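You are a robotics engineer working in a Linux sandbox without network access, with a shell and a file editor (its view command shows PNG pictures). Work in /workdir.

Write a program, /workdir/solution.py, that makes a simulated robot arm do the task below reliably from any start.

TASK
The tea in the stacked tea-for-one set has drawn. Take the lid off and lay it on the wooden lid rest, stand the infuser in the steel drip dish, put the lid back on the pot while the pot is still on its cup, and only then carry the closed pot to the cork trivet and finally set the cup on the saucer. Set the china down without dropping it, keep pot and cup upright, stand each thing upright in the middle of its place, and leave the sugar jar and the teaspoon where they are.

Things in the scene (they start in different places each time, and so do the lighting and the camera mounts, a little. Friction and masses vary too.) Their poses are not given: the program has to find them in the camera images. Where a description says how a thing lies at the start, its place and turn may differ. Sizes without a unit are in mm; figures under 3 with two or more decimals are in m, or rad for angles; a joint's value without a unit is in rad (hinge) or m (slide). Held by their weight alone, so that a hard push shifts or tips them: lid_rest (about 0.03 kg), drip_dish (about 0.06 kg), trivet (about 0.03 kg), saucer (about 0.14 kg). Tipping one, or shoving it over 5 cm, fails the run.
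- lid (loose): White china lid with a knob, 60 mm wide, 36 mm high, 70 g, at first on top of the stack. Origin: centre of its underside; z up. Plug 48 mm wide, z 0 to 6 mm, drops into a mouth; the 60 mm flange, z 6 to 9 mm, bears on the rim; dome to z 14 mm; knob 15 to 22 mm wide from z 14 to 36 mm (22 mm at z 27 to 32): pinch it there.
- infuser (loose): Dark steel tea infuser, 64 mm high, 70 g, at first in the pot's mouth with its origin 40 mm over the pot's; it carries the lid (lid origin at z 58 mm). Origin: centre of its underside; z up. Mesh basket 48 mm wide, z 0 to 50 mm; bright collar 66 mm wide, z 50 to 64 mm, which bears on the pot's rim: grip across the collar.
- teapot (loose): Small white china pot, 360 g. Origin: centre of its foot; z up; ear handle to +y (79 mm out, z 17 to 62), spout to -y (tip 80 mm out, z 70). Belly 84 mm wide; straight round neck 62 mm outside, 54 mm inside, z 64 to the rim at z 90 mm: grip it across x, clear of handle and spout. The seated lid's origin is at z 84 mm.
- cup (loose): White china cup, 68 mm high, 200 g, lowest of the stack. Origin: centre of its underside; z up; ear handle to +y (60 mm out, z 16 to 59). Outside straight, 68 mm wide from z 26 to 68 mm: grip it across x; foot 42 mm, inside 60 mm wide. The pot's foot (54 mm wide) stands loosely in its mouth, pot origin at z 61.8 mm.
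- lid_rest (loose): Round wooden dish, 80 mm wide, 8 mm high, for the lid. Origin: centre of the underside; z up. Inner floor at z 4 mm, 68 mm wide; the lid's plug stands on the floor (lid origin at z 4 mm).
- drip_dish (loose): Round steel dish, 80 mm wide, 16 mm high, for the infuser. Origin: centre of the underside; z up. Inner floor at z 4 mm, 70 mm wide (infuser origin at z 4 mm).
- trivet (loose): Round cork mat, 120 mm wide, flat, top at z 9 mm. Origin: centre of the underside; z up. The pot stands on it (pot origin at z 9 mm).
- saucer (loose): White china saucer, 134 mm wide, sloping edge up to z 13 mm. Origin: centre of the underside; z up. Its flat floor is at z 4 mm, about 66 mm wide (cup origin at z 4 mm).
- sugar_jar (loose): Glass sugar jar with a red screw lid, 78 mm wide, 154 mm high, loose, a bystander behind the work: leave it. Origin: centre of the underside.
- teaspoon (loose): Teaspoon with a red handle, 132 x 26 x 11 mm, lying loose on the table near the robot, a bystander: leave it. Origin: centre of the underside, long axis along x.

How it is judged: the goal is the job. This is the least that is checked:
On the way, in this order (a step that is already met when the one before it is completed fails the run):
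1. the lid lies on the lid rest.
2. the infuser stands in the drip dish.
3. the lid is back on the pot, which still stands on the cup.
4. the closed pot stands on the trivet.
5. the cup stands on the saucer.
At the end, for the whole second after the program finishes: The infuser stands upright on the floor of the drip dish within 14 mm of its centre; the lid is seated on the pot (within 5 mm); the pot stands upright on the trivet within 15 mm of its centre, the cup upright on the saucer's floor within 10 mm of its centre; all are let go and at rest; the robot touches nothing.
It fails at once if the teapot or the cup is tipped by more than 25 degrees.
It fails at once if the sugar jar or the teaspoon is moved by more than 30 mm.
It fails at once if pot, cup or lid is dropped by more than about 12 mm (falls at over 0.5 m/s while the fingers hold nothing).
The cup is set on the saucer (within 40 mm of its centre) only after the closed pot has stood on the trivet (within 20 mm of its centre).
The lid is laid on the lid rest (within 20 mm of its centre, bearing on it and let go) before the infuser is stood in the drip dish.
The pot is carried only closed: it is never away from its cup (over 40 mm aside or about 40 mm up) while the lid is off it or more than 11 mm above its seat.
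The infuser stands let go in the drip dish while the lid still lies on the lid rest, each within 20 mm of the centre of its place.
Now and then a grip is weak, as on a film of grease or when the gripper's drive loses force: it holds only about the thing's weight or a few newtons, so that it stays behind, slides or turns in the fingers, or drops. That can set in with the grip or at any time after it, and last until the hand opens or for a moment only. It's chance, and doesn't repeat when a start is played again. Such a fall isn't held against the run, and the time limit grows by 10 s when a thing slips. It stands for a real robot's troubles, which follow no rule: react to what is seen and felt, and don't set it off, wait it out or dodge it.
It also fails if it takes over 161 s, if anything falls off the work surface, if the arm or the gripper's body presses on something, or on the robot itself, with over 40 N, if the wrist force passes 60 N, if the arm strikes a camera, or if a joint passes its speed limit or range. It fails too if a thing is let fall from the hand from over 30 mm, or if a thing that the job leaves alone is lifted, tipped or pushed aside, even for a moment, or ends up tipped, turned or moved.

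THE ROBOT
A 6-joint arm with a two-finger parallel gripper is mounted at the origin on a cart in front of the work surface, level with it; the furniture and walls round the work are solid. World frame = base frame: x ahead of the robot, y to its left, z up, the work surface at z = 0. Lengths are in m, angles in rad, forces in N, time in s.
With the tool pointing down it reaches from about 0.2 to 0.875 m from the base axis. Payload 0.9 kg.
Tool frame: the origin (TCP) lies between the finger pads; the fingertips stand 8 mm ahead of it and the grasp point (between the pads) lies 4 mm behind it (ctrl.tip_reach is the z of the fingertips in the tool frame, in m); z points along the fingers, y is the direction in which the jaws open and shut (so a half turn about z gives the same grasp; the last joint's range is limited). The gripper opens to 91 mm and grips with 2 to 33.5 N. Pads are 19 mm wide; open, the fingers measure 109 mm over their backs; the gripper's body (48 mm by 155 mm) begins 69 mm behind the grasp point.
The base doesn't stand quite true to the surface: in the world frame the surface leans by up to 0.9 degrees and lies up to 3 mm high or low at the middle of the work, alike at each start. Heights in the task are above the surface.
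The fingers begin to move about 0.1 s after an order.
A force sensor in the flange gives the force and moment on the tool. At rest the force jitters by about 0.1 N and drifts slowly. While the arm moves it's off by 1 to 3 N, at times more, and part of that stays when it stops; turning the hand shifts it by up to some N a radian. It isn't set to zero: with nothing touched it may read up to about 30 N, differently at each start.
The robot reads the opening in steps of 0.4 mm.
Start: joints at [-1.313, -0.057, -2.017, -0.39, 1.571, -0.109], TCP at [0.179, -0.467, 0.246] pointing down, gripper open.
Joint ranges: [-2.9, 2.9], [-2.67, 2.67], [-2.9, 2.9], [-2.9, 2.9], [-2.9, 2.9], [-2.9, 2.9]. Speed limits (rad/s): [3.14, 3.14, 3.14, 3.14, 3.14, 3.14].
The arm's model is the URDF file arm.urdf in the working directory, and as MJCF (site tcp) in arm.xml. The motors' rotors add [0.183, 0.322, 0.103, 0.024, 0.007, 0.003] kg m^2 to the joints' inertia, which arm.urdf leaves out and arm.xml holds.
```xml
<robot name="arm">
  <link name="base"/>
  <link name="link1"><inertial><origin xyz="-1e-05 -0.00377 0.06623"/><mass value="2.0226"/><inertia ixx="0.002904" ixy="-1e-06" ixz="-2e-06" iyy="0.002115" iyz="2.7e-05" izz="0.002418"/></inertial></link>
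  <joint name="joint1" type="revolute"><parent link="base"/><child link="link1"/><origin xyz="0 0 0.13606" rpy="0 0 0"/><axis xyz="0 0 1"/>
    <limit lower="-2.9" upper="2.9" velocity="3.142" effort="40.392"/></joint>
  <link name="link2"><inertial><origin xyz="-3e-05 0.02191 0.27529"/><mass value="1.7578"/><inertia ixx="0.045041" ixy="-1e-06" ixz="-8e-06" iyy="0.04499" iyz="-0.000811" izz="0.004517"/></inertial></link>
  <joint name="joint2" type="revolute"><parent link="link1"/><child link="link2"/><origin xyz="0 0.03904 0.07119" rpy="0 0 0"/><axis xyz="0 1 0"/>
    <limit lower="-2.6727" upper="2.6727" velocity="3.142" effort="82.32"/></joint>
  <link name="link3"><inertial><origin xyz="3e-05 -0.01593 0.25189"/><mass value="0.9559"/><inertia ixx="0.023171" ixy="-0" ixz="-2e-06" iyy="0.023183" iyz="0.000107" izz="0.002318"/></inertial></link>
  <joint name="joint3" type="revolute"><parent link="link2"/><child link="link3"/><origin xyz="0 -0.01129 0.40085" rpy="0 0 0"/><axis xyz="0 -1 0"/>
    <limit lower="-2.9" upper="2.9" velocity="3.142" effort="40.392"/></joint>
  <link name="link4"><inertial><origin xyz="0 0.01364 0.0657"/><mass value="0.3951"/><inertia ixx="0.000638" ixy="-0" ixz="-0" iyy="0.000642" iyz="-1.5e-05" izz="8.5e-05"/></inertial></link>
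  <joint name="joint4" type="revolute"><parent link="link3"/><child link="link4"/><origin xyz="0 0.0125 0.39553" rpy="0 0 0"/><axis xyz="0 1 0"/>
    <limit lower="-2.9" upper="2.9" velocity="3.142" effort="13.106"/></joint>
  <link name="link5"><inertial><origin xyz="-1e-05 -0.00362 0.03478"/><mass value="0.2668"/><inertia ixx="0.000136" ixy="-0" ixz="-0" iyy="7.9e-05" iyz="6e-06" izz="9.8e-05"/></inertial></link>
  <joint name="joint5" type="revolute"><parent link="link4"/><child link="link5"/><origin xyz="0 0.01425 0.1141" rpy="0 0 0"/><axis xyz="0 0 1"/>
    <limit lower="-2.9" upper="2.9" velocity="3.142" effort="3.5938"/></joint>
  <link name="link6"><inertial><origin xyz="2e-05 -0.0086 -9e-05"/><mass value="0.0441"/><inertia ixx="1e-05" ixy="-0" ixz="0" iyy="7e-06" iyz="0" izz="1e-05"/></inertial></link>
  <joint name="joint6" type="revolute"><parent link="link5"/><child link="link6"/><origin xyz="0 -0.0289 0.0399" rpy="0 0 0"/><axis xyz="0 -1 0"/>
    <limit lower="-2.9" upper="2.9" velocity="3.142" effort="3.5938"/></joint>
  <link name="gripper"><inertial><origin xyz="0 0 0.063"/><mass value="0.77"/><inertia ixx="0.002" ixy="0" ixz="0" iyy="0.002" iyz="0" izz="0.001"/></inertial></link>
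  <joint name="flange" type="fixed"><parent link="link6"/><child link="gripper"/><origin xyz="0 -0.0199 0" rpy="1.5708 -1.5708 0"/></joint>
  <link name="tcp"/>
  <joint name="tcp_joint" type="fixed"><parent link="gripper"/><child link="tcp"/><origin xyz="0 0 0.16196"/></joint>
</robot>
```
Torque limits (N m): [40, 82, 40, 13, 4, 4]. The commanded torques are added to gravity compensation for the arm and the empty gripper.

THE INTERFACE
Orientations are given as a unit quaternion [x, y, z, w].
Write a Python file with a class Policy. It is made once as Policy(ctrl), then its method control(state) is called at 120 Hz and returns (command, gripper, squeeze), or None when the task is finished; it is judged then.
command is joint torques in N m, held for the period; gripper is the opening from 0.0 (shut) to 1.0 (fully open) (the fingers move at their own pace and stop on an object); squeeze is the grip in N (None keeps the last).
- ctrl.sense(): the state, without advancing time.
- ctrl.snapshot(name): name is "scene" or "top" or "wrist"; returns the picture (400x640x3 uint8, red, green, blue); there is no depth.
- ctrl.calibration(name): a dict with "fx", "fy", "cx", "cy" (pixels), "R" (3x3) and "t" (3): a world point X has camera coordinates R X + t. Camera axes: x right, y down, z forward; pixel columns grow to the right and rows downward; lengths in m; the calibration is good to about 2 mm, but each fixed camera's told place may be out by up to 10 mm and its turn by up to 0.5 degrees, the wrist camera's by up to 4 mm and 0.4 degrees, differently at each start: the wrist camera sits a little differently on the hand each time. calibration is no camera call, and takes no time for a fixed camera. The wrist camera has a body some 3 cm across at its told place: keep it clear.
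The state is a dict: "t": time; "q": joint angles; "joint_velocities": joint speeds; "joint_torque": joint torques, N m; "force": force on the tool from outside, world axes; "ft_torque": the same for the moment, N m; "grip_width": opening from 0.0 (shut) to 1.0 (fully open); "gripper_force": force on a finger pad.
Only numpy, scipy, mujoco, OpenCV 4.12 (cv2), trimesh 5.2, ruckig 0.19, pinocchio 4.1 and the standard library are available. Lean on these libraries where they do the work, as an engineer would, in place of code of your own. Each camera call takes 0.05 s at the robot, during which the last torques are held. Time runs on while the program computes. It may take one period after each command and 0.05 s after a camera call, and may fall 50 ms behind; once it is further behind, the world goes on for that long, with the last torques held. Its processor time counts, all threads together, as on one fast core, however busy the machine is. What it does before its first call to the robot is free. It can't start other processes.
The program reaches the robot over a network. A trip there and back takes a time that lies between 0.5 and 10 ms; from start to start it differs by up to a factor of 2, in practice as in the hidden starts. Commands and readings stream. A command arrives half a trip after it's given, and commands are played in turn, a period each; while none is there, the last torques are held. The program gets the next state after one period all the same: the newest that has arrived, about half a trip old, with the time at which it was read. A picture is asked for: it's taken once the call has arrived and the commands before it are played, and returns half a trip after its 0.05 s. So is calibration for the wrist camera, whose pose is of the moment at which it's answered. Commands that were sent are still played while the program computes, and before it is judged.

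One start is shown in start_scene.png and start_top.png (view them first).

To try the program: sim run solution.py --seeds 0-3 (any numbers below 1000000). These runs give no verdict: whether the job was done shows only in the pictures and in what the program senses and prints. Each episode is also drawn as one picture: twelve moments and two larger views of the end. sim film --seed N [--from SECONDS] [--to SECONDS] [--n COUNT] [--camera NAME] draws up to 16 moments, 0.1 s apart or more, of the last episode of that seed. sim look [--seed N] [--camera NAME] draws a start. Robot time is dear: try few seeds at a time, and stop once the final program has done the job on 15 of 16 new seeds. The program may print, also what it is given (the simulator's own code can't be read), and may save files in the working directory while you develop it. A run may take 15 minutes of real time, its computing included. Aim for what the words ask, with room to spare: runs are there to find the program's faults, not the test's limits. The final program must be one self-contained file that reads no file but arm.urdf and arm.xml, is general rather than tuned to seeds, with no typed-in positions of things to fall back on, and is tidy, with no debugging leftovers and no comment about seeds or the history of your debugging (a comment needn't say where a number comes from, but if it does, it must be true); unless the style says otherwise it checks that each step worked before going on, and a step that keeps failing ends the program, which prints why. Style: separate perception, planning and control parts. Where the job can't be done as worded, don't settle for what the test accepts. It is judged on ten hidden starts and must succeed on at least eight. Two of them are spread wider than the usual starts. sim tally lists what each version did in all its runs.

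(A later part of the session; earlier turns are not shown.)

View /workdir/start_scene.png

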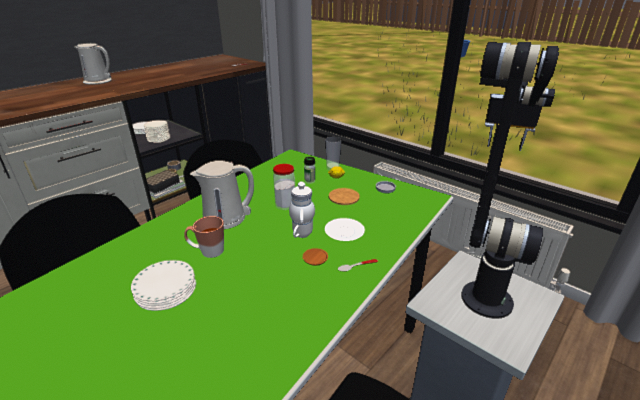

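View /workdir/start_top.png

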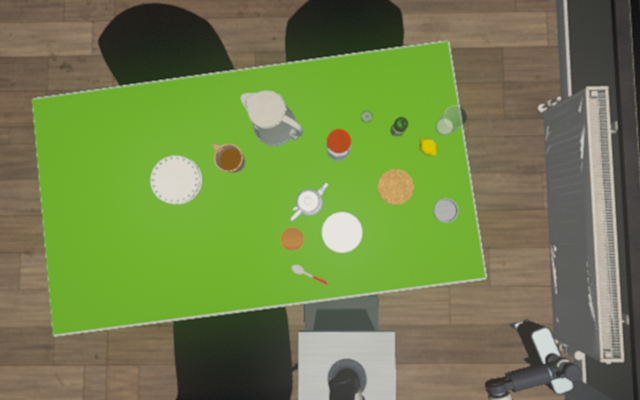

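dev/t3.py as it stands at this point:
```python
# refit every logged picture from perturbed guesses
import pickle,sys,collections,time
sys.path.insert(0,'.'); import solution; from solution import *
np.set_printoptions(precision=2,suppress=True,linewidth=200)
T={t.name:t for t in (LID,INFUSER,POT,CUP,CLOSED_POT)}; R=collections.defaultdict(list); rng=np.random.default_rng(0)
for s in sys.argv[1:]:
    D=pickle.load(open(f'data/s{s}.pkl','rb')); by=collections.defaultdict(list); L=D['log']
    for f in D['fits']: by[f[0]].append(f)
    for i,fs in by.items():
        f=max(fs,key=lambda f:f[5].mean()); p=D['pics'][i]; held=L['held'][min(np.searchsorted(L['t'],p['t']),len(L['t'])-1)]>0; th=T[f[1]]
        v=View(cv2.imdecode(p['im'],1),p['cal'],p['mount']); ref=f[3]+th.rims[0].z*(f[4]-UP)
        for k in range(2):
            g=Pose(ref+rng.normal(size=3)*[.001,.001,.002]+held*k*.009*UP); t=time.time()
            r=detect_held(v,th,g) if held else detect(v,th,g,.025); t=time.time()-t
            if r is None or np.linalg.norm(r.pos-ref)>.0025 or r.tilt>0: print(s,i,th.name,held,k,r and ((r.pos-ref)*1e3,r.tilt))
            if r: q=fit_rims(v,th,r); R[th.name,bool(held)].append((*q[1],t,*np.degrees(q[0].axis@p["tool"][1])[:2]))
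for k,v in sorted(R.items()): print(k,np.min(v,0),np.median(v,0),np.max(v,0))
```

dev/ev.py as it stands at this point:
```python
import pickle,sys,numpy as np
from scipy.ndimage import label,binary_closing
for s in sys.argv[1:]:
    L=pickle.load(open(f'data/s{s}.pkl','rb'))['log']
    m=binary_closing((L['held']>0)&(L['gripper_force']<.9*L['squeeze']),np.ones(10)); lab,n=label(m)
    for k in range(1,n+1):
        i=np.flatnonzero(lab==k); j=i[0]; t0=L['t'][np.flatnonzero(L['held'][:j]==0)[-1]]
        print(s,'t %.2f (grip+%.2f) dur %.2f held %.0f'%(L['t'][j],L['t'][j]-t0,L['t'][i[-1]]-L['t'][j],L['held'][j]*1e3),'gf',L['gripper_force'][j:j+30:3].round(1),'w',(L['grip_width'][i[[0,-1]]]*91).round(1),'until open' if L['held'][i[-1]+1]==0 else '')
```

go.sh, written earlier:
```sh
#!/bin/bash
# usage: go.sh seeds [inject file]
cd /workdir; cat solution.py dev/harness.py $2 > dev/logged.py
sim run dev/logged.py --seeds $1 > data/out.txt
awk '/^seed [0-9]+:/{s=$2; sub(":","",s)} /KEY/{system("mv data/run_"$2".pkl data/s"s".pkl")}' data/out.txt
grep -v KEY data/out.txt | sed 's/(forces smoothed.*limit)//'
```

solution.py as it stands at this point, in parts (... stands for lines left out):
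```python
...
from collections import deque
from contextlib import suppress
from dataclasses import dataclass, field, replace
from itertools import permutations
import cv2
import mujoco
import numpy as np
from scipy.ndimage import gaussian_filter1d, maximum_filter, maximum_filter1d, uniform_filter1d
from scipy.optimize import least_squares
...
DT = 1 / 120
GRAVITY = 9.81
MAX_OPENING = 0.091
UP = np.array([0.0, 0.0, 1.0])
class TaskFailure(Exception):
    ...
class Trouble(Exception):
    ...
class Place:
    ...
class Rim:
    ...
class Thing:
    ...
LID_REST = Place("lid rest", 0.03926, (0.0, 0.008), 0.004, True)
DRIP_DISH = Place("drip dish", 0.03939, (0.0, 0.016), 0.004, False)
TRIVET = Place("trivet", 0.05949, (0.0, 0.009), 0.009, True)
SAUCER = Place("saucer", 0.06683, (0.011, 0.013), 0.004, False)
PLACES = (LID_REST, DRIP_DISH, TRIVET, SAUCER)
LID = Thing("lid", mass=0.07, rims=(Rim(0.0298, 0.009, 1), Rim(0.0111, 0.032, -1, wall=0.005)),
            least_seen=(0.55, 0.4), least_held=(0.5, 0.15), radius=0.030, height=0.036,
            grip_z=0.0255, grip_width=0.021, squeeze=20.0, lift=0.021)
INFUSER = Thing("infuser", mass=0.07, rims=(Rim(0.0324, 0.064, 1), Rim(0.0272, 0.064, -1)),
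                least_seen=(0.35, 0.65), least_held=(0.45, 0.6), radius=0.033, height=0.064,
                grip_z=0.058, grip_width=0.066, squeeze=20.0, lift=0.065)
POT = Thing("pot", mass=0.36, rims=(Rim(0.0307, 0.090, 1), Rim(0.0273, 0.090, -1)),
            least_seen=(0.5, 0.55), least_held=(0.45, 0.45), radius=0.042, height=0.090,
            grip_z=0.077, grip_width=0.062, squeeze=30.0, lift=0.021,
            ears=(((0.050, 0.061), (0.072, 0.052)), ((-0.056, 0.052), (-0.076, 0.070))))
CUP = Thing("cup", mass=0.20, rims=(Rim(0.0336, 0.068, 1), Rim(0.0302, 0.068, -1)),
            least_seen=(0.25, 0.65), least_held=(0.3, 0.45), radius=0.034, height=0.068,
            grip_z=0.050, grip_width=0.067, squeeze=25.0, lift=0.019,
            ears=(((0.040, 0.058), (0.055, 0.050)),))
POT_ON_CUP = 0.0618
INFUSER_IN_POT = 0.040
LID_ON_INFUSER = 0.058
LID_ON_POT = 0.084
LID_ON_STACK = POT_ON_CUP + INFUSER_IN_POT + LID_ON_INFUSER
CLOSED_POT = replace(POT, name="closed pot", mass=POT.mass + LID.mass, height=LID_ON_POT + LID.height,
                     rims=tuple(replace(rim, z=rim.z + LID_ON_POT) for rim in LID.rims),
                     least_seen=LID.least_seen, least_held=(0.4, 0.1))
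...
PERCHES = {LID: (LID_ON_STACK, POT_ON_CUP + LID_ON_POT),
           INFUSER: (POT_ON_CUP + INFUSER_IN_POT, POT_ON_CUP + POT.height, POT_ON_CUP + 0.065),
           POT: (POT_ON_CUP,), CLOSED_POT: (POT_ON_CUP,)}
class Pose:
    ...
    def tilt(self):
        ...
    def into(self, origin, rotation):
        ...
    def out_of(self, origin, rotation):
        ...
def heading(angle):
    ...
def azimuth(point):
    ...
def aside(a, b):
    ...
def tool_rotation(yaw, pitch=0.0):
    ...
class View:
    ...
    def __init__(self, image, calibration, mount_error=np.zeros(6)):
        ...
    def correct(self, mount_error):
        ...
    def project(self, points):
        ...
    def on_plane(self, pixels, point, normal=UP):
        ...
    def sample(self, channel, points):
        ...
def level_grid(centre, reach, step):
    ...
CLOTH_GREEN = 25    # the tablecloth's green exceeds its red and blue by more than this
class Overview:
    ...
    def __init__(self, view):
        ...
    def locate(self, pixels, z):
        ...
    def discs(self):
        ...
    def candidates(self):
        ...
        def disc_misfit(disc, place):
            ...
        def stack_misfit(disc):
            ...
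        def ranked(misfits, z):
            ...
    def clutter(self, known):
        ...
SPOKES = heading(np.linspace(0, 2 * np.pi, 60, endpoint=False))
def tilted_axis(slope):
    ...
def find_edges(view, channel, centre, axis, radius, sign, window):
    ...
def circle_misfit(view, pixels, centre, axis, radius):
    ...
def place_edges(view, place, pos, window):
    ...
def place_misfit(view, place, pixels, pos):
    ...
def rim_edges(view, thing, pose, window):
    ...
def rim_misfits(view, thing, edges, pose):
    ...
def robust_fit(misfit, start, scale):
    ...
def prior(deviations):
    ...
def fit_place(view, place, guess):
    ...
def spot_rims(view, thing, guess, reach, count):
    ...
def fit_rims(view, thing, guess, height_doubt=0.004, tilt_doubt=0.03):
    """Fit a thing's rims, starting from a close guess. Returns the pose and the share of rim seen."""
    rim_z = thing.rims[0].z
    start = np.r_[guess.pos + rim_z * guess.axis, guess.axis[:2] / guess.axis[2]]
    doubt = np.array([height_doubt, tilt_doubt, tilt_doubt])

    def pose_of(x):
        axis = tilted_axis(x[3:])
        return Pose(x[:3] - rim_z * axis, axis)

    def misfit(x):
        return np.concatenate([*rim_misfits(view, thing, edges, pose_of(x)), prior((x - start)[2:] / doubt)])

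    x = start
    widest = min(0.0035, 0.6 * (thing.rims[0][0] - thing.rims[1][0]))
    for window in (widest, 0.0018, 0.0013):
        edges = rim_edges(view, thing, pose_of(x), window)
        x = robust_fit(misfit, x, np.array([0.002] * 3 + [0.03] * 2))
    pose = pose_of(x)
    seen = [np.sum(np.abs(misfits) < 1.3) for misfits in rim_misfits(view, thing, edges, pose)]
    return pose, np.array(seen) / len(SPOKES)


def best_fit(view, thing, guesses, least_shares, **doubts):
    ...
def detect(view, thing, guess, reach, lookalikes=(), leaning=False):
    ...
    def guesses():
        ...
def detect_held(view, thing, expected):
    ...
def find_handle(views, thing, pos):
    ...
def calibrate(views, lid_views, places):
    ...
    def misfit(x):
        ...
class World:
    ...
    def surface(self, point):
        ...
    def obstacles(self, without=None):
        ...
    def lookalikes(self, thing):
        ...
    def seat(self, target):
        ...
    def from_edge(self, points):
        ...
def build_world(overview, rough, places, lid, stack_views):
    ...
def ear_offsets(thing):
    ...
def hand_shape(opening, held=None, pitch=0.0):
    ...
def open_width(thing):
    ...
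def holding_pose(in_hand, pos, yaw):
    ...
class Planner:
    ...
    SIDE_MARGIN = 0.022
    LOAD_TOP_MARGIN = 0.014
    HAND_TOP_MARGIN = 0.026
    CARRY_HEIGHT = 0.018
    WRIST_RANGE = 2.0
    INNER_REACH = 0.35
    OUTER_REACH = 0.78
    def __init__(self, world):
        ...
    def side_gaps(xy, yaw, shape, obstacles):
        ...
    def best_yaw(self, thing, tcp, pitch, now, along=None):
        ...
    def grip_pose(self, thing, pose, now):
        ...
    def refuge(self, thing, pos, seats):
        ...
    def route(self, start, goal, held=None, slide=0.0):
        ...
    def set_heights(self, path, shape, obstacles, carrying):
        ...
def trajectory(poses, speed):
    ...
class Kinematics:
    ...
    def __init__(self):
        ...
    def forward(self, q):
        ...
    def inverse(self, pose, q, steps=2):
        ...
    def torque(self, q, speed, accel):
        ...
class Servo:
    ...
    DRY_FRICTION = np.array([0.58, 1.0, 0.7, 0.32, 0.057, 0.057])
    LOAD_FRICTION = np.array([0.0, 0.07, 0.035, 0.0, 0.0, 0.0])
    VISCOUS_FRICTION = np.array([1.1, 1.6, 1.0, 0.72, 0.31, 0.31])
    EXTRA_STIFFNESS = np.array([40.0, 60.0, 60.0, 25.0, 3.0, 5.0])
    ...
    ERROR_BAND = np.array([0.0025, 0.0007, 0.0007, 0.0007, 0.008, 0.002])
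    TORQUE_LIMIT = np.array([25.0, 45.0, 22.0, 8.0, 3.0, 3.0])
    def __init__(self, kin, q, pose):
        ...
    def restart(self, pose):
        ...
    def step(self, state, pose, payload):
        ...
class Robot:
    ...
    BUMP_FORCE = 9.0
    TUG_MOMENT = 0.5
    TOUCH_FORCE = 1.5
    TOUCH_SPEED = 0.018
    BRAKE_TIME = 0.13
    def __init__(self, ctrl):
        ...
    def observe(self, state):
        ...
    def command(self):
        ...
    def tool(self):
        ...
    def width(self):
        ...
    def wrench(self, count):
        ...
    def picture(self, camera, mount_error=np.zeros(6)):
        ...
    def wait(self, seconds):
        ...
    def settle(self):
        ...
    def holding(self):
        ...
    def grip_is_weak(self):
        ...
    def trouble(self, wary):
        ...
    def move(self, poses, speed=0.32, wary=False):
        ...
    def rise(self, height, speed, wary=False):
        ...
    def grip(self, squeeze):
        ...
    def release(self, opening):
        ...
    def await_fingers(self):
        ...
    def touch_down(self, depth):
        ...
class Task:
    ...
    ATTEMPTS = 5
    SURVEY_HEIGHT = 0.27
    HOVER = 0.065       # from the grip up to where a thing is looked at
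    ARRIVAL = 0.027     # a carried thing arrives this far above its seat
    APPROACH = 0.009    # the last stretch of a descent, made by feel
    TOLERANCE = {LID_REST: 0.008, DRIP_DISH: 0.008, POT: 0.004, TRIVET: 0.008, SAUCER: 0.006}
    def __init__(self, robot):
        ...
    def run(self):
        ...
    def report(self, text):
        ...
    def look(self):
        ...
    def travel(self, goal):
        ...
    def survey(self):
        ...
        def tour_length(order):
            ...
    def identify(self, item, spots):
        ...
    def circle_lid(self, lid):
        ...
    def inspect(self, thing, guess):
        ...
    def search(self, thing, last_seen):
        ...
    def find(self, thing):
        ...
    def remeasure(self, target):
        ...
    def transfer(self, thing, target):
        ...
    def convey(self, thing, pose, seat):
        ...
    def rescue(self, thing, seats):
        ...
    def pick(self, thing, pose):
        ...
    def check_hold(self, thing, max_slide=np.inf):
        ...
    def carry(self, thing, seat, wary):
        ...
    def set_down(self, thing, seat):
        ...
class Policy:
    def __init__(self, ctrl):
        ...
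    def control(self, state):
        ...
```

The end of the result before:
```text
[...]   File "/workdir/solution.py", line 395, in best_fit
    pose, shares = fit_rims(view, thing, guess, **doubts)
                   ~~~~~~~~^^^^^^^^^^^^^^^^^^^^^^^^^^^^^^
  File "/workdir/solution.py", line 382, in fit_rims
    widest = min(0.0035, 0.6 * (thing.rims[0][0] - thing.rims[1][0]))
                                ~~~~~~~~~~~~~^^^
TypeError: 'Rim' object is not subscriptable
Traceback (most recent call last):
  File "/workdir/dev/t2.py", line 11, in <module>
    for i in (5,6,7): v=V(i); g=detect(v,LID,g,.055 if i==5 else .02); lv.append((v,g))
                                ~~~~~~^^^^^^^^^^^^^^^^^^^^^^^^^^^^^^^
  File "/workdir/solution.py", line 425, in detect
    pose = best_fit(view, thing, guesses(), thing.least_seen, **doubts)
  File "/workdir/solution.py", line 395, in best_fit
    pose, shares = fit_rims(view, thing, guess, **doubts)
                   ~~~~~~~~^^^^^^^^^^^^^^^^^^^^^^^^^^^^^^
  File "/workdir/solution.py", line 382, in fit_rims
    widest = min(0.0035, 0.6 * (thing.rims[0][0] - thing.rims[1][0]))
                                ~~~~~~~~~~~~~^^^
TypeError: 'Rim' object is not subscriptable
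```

```bash
cd /workdir; sed -i 's/(thing.rims\[0\]\[0\] - thing.rims\[1\]\[0\])/(thing.rims[0].radius - thing.rims[1].radius)/' solution.py; python dev/t3.py 2 3 4 5 6 7 8; python dev/t2.py 3 5 8
cat > dev/inj.py <<'E'

# fault injection for testing the recovery: one fault per step, chosen from PLANS by a hash of the start
_conv=Task.convey; CUR={}
def convey(self,thing,pose,seat):
    name=thing.name+('2' if thing is LID and seat[2]>.1 else '')
    CUR.update(name=name,start=pose.pos.copy(),seat=seat); yield from _conv(self,thing,pose,seat)
Task.convey=convey
DONE=set(); ACT={}
def inject(s,st,out):
    r=s.robot; plan=PLANS[int(s.key,16)//7%len(PLANS)]
    if r.held_width is None: ACT.clear(); return out
    n=CUR['name']
    if n in plan and n not in DONE:
        kind,where,d=plan[n]; p=s.task.in_hand.out_of(*r.tool()).pos
        hit={'from':aside(p,CUR['start'])>d,'to':aside(p,CUR['seat'])<d,'up':p[2]-CUR['start'][2]>d,'low':p[2]<d and aside(p,CUR['start'])>.06}[where]
        if hit: DONE.add(n); ACT.update(kind=kind,t=st['t']); print('   INJECT %.1f'%st['t'],n,plan[n],'z %.0f'%(p[2]*1e3))
    if ACT.get('kind')=='drop' and st['t']-ACT['t']<.12: return out[0],(r.held_width+.005)/.091,out[2]
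    if ACT.get('kind')=='weak': return out[0],out[1],2.0
    return out
E
cat > dev/planA.py <<'E'
PLANS=[{'lid':('drop','from',.075),'infuser':('drop','low',.04),'lid2':('weak','to',.06),'closed pot':('weak','from',.09),'cup':('drop','from',.07)}]
E
cat > dev/planB.py <<'E'
PLANS=[{'lid':('weak','up',.001),'infuser':('drop','up',.03),'lid2':('drop','from',.04),'closed pot':('drop','low',.035),'cup':('weak','from',.07)}]
E
dev/go.sh 9-10 "dev/inj.py dev/planA.py"; dev/go.sh 11-12 "dev/inj.py dev/planB.py"
```

```text
3 28 cup False 0 None
8 19 lid True 0 (array([-0.15, -0.61,  0.22]), np.float64(0.07138582968096134))
8 19 lid True 1 (array([-0.13, -0.62,  0.21]), np.float64(0.07072584588622738))
('closed pot', False) [ 0.87  0.92  0.03  0.27 -0.45] [0.92 1.   0.03 0.77 0.17] [0.98 1.   0.05 1.46 0.81]
('closed pot', True) [ 0.73  0.5   0.02 -1.03  0.03] [ 0.84  0.68  0.03 -0.54  0.22] [0.98 0.78 0.04 0.65 0.56]
('cup', False) [ 0.52  0.8   0.02 -0.39 -0.45] [0.98 1.   0.03 0.08 0.1 ] [1.   1.   0.1  1.41 0.61]
('cup', True) [ 0.73  0.68  0.01 -0.63  0.06] [ 0.83  0.8   0.03 -0.32  0.45] [0.85 0.88 0.07 0.82 0.85]
('infuser', False) [ 0.92  0.93  0.02 -0.73 -0.3 ] [ 1.    0.98  0.03 -0.53  0.24] [1.   1.   0.03 0.   0.8 ]
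('infuser', True) [ 0.83  0.97  0.01 -1.11 -0.47] [ 0.98  1.    0.02 -0.72  0.2 ] [ 1.    1.    0.06 -0.12  0.89]
('lid', False) [  0.85   0.57   0.02 -16.77  -0.8 ] [ 1.    1.    0.03 -0.13  0.22] [ 1.    1.    0.04 16.91  0.79]
('lid', True) [ 0.8   0.38  0.01 -1.28 -0.27] [ 0.82  0.45  0.02 -0.69  0.41] [0.85 0.57 0.06 4.16 1.06]
('pot', False) [ 0.95  0.75  0.03 -0.23 -0.24] [ 0.98  0.96  0.03 -0.06  0.15] [1.   0.98 0.03 1.05 0.49]
3 0.34 [-0.9  1.4 -2.3  7.6  2.3 -0.6] [-5.5 15.2  4. ] rough err 9 lid views [-0.   0.  -0.1] [0.  0.2 0.7] [-0.1 -0.  -0.3] plane res [ 0.1  0.5  0.3 -0.5 -0.5]
     lid rest [1.  0.4 0.8]     drip dish [-0.1 -0.6  0.7]     trivet [0.6 1.9 0.6]     saucer [ 0.3  0.2 -0.5]
5 0.35 [-1.5  3.2 -2.7  0.7  0.8 -2.2] [-4.4 10.9  3.3] rough err 2 lid views [-0.2  0.1 -0.5] [ 0.  -0.1  0.2] [-0.   0.1 -0.3] plane res [-0.6  0.5  0.7  0.1 -0.7]
     lid rest [1.2 0.4 0.8]
8 0.26 [ 1.5 -1.  -2.9  1.6 -3.5 -3.6] [-0.7  5.9  1.1] rough err 8 lid views [-0.1 -0.1  0.2] [-0.1 -0.2 -0.2] [-0.  -0.  -0.5] plane res [-0.   1.   0.4 -0.2 -1.1]
     lid rest [0.6 0.  0.3]     drip dish [0.8 1.  0.7]     trivet [ 1.4  1.  -0.1]     saucer [ 0.7 -0.3 -0.1]
seed 9: ran (49.45 s, 1.72 s of it while the program computed)
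  peaks : {'wrist_N': 1.96, 'joint_speed': 0.59}
  printed:
       INJECT 16.8 lid ('drop', 'from', 0.075) z 176
    [ 17.0 s] Trouble with the lid: the grip went weak.
    [ 17.1 s] The lid could not be put down as planned: it is not seen in the hand.
    [ 29.6 s] The lid is on the lid rest, 2.5 mm off centre.
       INJECT 36.6 infuser ('drop', 'low', 0.04) z 40
    [ 36.8 s] Trouble with the infuser: the grip went weak.
    [ 37.0 s] The infuser could not be put down as planned: it is not seen in the hand.
    [ 48.1 s] Giving up: the infuser is nowhere to be found upright.
    mount [-2.1 -1.1  1.6 -0.7 -0.4  0.9] plane [-4.1  4.7  1.2]
seed 10: ran (98.62 s, 1.95 s of it while the program computed)
  peaks : {'wrist_N': 4.8, 'joint_speed': 0.57}
  printed:
       INJECT 17.2 lid ('drop', 'from', 0.075) z 178
    [ 17.4 s] Trouble with the lid: the grip went weak.
    [ 17.5 s] The lid could not be put down as planned: it is not seen in the hand.
    [ 32.0 s] The lid is on the lid rest, 0.7 mm off centre.
       INJECT 39.8 infuser ('drop', 'low', 0.04) z 40
    [ 40.1 s] Trouble with the infuser: the grip went weak.
    [ 40.2 s] The infuser could not be put down as planned: it is not seen in the hand.
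    [ 52.9 s] The infuser is on the drip dish, 0.8 mm off centre.
       INJECT 71.6 lid2 ('weak', 'to', 0.06) z 167
    [ 71.7 s] Trouble with the lid: the grip went weak.
    [ 76.5 s] The lid is on the pot, 1.1 mm off centre.
       INJECT 80.8 closed pot ('weak', 'from', 0.09) z 89
    [ 81.0 s] Trouble with the closed pot: the grip went weak.
    [ 85.2 s] The closed pot could not be put down as planned: it met no support.
    [ 97.1 s] Giving up: the closed pot is nowhere to be found upright.
    mount [ 1.2 -0.5 -5.6  6.1  5.3  0.3] plane [-4.  11.3  3.9]
seed 9 drawn, picture: /workdir/pics/film_17_9.png
seed 10 drawn, picture: /workdir/pics/film_17_10.png
2 run
seed 11: ran (112.29 s, 1.19 s of it while the program computed)
  peaks : {'wrist_N': 12.18, 'joint_speed': 0.58}
  printed:
       INJECT 13.9 lid ('weak', 'up', 0.001) z 162
    [ 14.0 s] Trouble with the lid: the grip went weak.
    [ 27.1 s] The lid is on the lid rest, 0.4 mm off centre.
       INJECT 32.0 infuser ('drop', 'up', 0.03) z 134
    [ 32.2 s] Trouble with the infuser: the grip went weak.
    [ 32.3 s] The infuser could not be put down as planned: it is not seen in the hand.
    [ 46.6 s] The infuser is on the drip dish, 0.9 mm off centre.
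       INJECT 59.7 lid2 ('drop', 'from', 0.04) z 23
    [ 59.9 s] Trouble with the lid: the grip went weak.
    [ 60.3 s] The lid could not be put down as planned: it slipped out of the fingers.
    [ 75.9 s] The lid is on the pot, 0.9 mm off centre.
       INJECT 81.3 closed pot ('drop', 'low', 0.035) z 34
    [ 81.5 s] Trouble with the closed pot: the grip went weak.
    [ 82.2 s] The closed pot could not be put down as planned: it slipped out of the fingers.
    [ 95.2 s] The closed pot is on the trivet, 1.0 mm off centre.
       INJECT 100.4 cup ('weak', 'from', 0.07) z 19
    [100.5 s] Trouble with the cup: the grip went weak.
    [110.8 s] The cup is on the saucer, 0.2 mm off centre.
    [110.8 s] The job is done.
    mount [-0.7 -1.1 -4.7  4.9 -5.4 -2.8] plane [-5.3 14.6  2. ]
seed 12: ran (107.42 s, 0.76 s of it while the program computed)
  peaks : {'wrist_N': 9.06, 'joint_speed': 0.57}
  printed:
       INJECT 14.8 lid ('weak', 'up', 0.001) z 162
    [ 14.9 s] Trouble with the lid: the grip went weak.
    [ 25.8 s] The lid is on the lid rest, 0.1 mm off centre.
    [ 29.2 s] Trouble with the infuser: the grip went weak.
       INJECT 34.0 infuser ('drop', 'up', 0.03) z 134
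    [ 34.2 s] Trouble with the infuser: the grip went weak.
    [ 34.3 s] The infuser could not be put down as planned: it is not seen in the hand.
    [ 46.6 s] The infuser is on the drip dish, 0.8 mm off centre.
       INJECT 57.5 lid2 ('drop', 'from', 0.04) z 167
    [ 57.8 s] Trouble with the lid: the grip went weak.
    [ 58.1 s] The lid could not be put down as planned: it is not seen in the hand.
    [ 64.5 s] Trouble with the lid: it slid in the fingers.
    [ 69.4 s] The lid is on the pot, 1.9 mm off centre.
       INJECT 74.8 closed pot ('drop', 'low', 0.035) z 35
    [ 75.0 s] Trouble with the closed pot: the grip went weak.
    [ 75.3 s] The closed pot could not be put down as planned: it slipped out of the fingers.
    [ 88.2 s] The closed pot is on the trivet, 1.3 mm off centre.
       INJECT 94.9 cup ('weak', 'from', 0.07) z 30
    [ 95.1 s] Trouble with the cup: the grip went weak.
    [105.9 s] The cup is on the saucer, 0.9 mm off centre.
    [105.9 s] The job is done.
    mount [-1.   1.   0.5  2.7  5.1 -3.6] plane [1.2 1.4 1.8]
seed 11 drawn, picture: /workdir/pics/film_19_11.png
seed 12 drawn, picture: /workdir/pics/film_19_12.png
2 run
```

```bash
cd /workdir; python dev/show.py 9 36 43 a | tail -3; python dev/show.py 10 80 91 b | head -8; sim film --seed 10 --from 80.7 --to 86 --n 12 --camera wrist;  python dev/show.py 12 57 68 c | awk 'NR<40' | cut -c1-130; python dev/ev.py 12
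```

View /workdir/a.png

View /workdir/b.png

View /workdir/c.png

```text
20 42.34 infuser [ 486.3 -300.2   -9. ] [-9.7  0.3] tool [-61.1  -4.3 278.9] [4.9 8.5] [38.3 13.3]
20 42.34 infuser [ 481.4 -293.8  -25.2] [-1.3 -0.4] tool [-64.2   3.2 295.1] [1.2 0.9] [36.7 16.7]
20 42.34 infuser [ 467.6 -297.7   -8.1] [ 9. -1.] tool [-53.6  13.  278. ] [-3.6 -8.2] [40.  13.3]
32 80.1 closed pot [ 489.5 -387.    83.8] [-0.2  0.1] tool [-0.2 -0.7 76.8] [0.  0.2] [86.7 68.3]
33 81.14 closed pot [ 562.  -306.7   89.1] [-3.1 -2. ] tool [-2.6 -4.3 76.4] [2.4 2.7] [20.   6.7]
33 81.14 closed pot [ 565.3 -294.6   71.1] [-5.  -8.1] tool [-15.   -6.5  94.3] [8.7 4.1] [ 96.7 100. ]
34 82.08 closed pot [ 586.  -278.7   30.8] [-4.1  1. ] tool [-13.6  -6.1  94.3] [8.1 3.9] [ 96.7 100. ]
35 83.95 closed pot [ 586.3 -277.1   -1.8] [-4.   0.5] tool [-13.4  -6.   94.3] [8.  3.9] [ 96.7 100. ]
36 84.55 closed pot [ 586.2 -277.2   -7. ] [-4.   0.5] tool [-13.4  -6.   94.3] [8.  3.9] [ 96.7 100. ]
37 85.15 closed pot [ 586.2 -277.2  -12.1] [-4.   0.4] tool [-13.4  -6.   94.3] [8.  3.9] [ 96.7 100. ]
38 89.26 closed pot [ 516.4 -373.4   20.3] [-3.2 -1.4] tool [-21.5 117.8 249.6] [-2.3  2.6] [98.3 20. ]
picture: /workdir/pics/part_0_10.png
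27 58.12 lid [549.6  -4.7 166.1] [ 0.3 -3.6] tool [ 0.4  1.6 29.4] [-2.   3.1] [31.7 26.7]
27 58.12 lid [541.7 -11.4 151.9] [2.2 0.7] tool [-10.    1.9  43.7] [2.2 0.9] [25. 25.]
27 58.12 lid [551.7  -6.5 176.1] [-5.   2.4] tool [ 0.9  4.3 19.4] [-2.4 -4.9] [23.3 15. ]
27 58.12 lid [550.1  -6.4 160.4] [-6.1 -4.5] tool [-0.3  3.1 35.1] [-7.6 -0.2] [38.3 30. ]
27 58.12 lid [548.9  -7.3 149.3] [-2.8 -3. ] tool [-1.8  3.1 46.2] [-4.1  0.7] [25.  18.3]
28 61.19 lid [538.5 -22.2 155.9] [-1.2  1.5] tool [ -9.6  18.3 114.2] [-1.2 -1.5] [63.3 81.7]
29 61.95 lid [538.1 -22.9 154.3] [-1.3  2.3] tool [-0.2  1.4 92.4] [-1.4 -2.3] [60. 90.]
30 64.53 lid [537.6 -15.8 174.1] [-0.2 -9.7] tool [-0.2 -6.  26.5] [0.2 9.7] [50.  23.3]
30 64.53 lid [536.4 -16.9 164.4] [-3.9 -3.6] tool [-1.3 -4.9 36.2] [-3.8  3.8] [48.3 26.7]
30 64.53 lid [540.2 -17.5 180.3] [-4.5 -2.9] tool [ 2.4 -4.4 20.3] [-4.4  3.1] [45.  16.7]
30 64.53 lid [536.1 -17.3 163.4] [-3.4 -2.7] tool [-1.7 -4.4 37.2] [-3.3  2.8] [51.7 23.3]
30 64.53 lid [541.9 -19.7 168.6] [-12.2   1.7] tool [ 4.2 -2.3 32. ] [-12.2  -1.2] [31.7 18.3]
31 64.72 lid [538.9 -14.1 171.2] [ -6.6 -14.2] tool [ 1.  -7.7 29.4] [-6.1 14.4] [70. 25.]
31 64.72 lid [536.5 -16.2 164.9] [-3.6 -5.1] tool [-1.3 -5.5 35.7] [-3.4  5.2] [43.3 16.7]
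31 64.72 lid [538.9 -14.1 171.4] [ -6.6 -14.3] tool [ 1.  -7.7 29.3] [-6.  14.5] [71.7 25. ]
31 64.72 lid [536.3 -16.4 159.3] [-7.1 -4.2] tool [-1.5 -5.3 41.3] [-6.9  4.5] [41.7 20. ]
31 64.72 lid [537.  -16.9 153.9] [-12.6  -2.5] tool [-0.8 -4.8 46.7] [-12.5   3. ] [45.  26.7]
32 65.62 lid [539.1 -22.2 181.9] [ -2.3 -15.5] tool [ 1.6 -8.6 28.8] [-7.5 15.5] [73.3 25. ]
32 65.62 lid [539.  -22.2 181.9] [ -2.2 -15.3] tool [ 1.5 -8.5 28.8] [-7.4 15.4] [73.3 25. ]
32 65.62 lid [539.  -22.3 182. ] [ -2.1 -15.2] tool [ 1.6 -8.5 28.7] [-7.3 15.3] [75. 25.]
32 65.62 lid [538.5 -22.5 177.6] [ -4.7 -14. ] tool [ 1.5 -8.3 33.1] [-10.   14.2] [55.  11.7]
32 65.62 lid [538.  -21.7 161.2] [  3.9 -21.1] tool [ 2.8 -9.  49.5] [-0.9 20.9] [25.  5.]
12 t 14.82 (grip+0.24) dur 0.88 held 20 gf [1.9 2.  2.  2.  2.  2.  2.  2.  2.  2. ] w [20.8 20.8] until open
12 t 28.95 (grip+0.10) dur 1.27 held 66 gf [16.6 14.6 14.2 14.  14.  13.9 13.9 13.9 13.9 13.9] w [64. 64.] until open
12 t 34.11 (grip+0.77) dur 0.23 held 64 gf [2.2 0.  0.  0.  0.  0.  0.  0.  0.  0. ] w [64.4 58.8] until open
12 t 57.66 (grip+2.21) dur 0.46 held 20 gf [9.9 0.  0.  0.  0.  0.  0.  0.  0.  0. ] w [20.5  0.4] until open
12 t 74.87 (grip+2.31) dur 0.43 held 61 gf [8.2 0.  0.1 0.1 0.5 0.  0.  0.  4.2 4.5] w [60.7 24.9] until open
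12 t 94.94 (grip+1.44) dur 2.88 held 66 gf [2.5 2.  2.  2.  2.  2.  2.  2.  2.  2. ] w [66.3 66.3] until open
```

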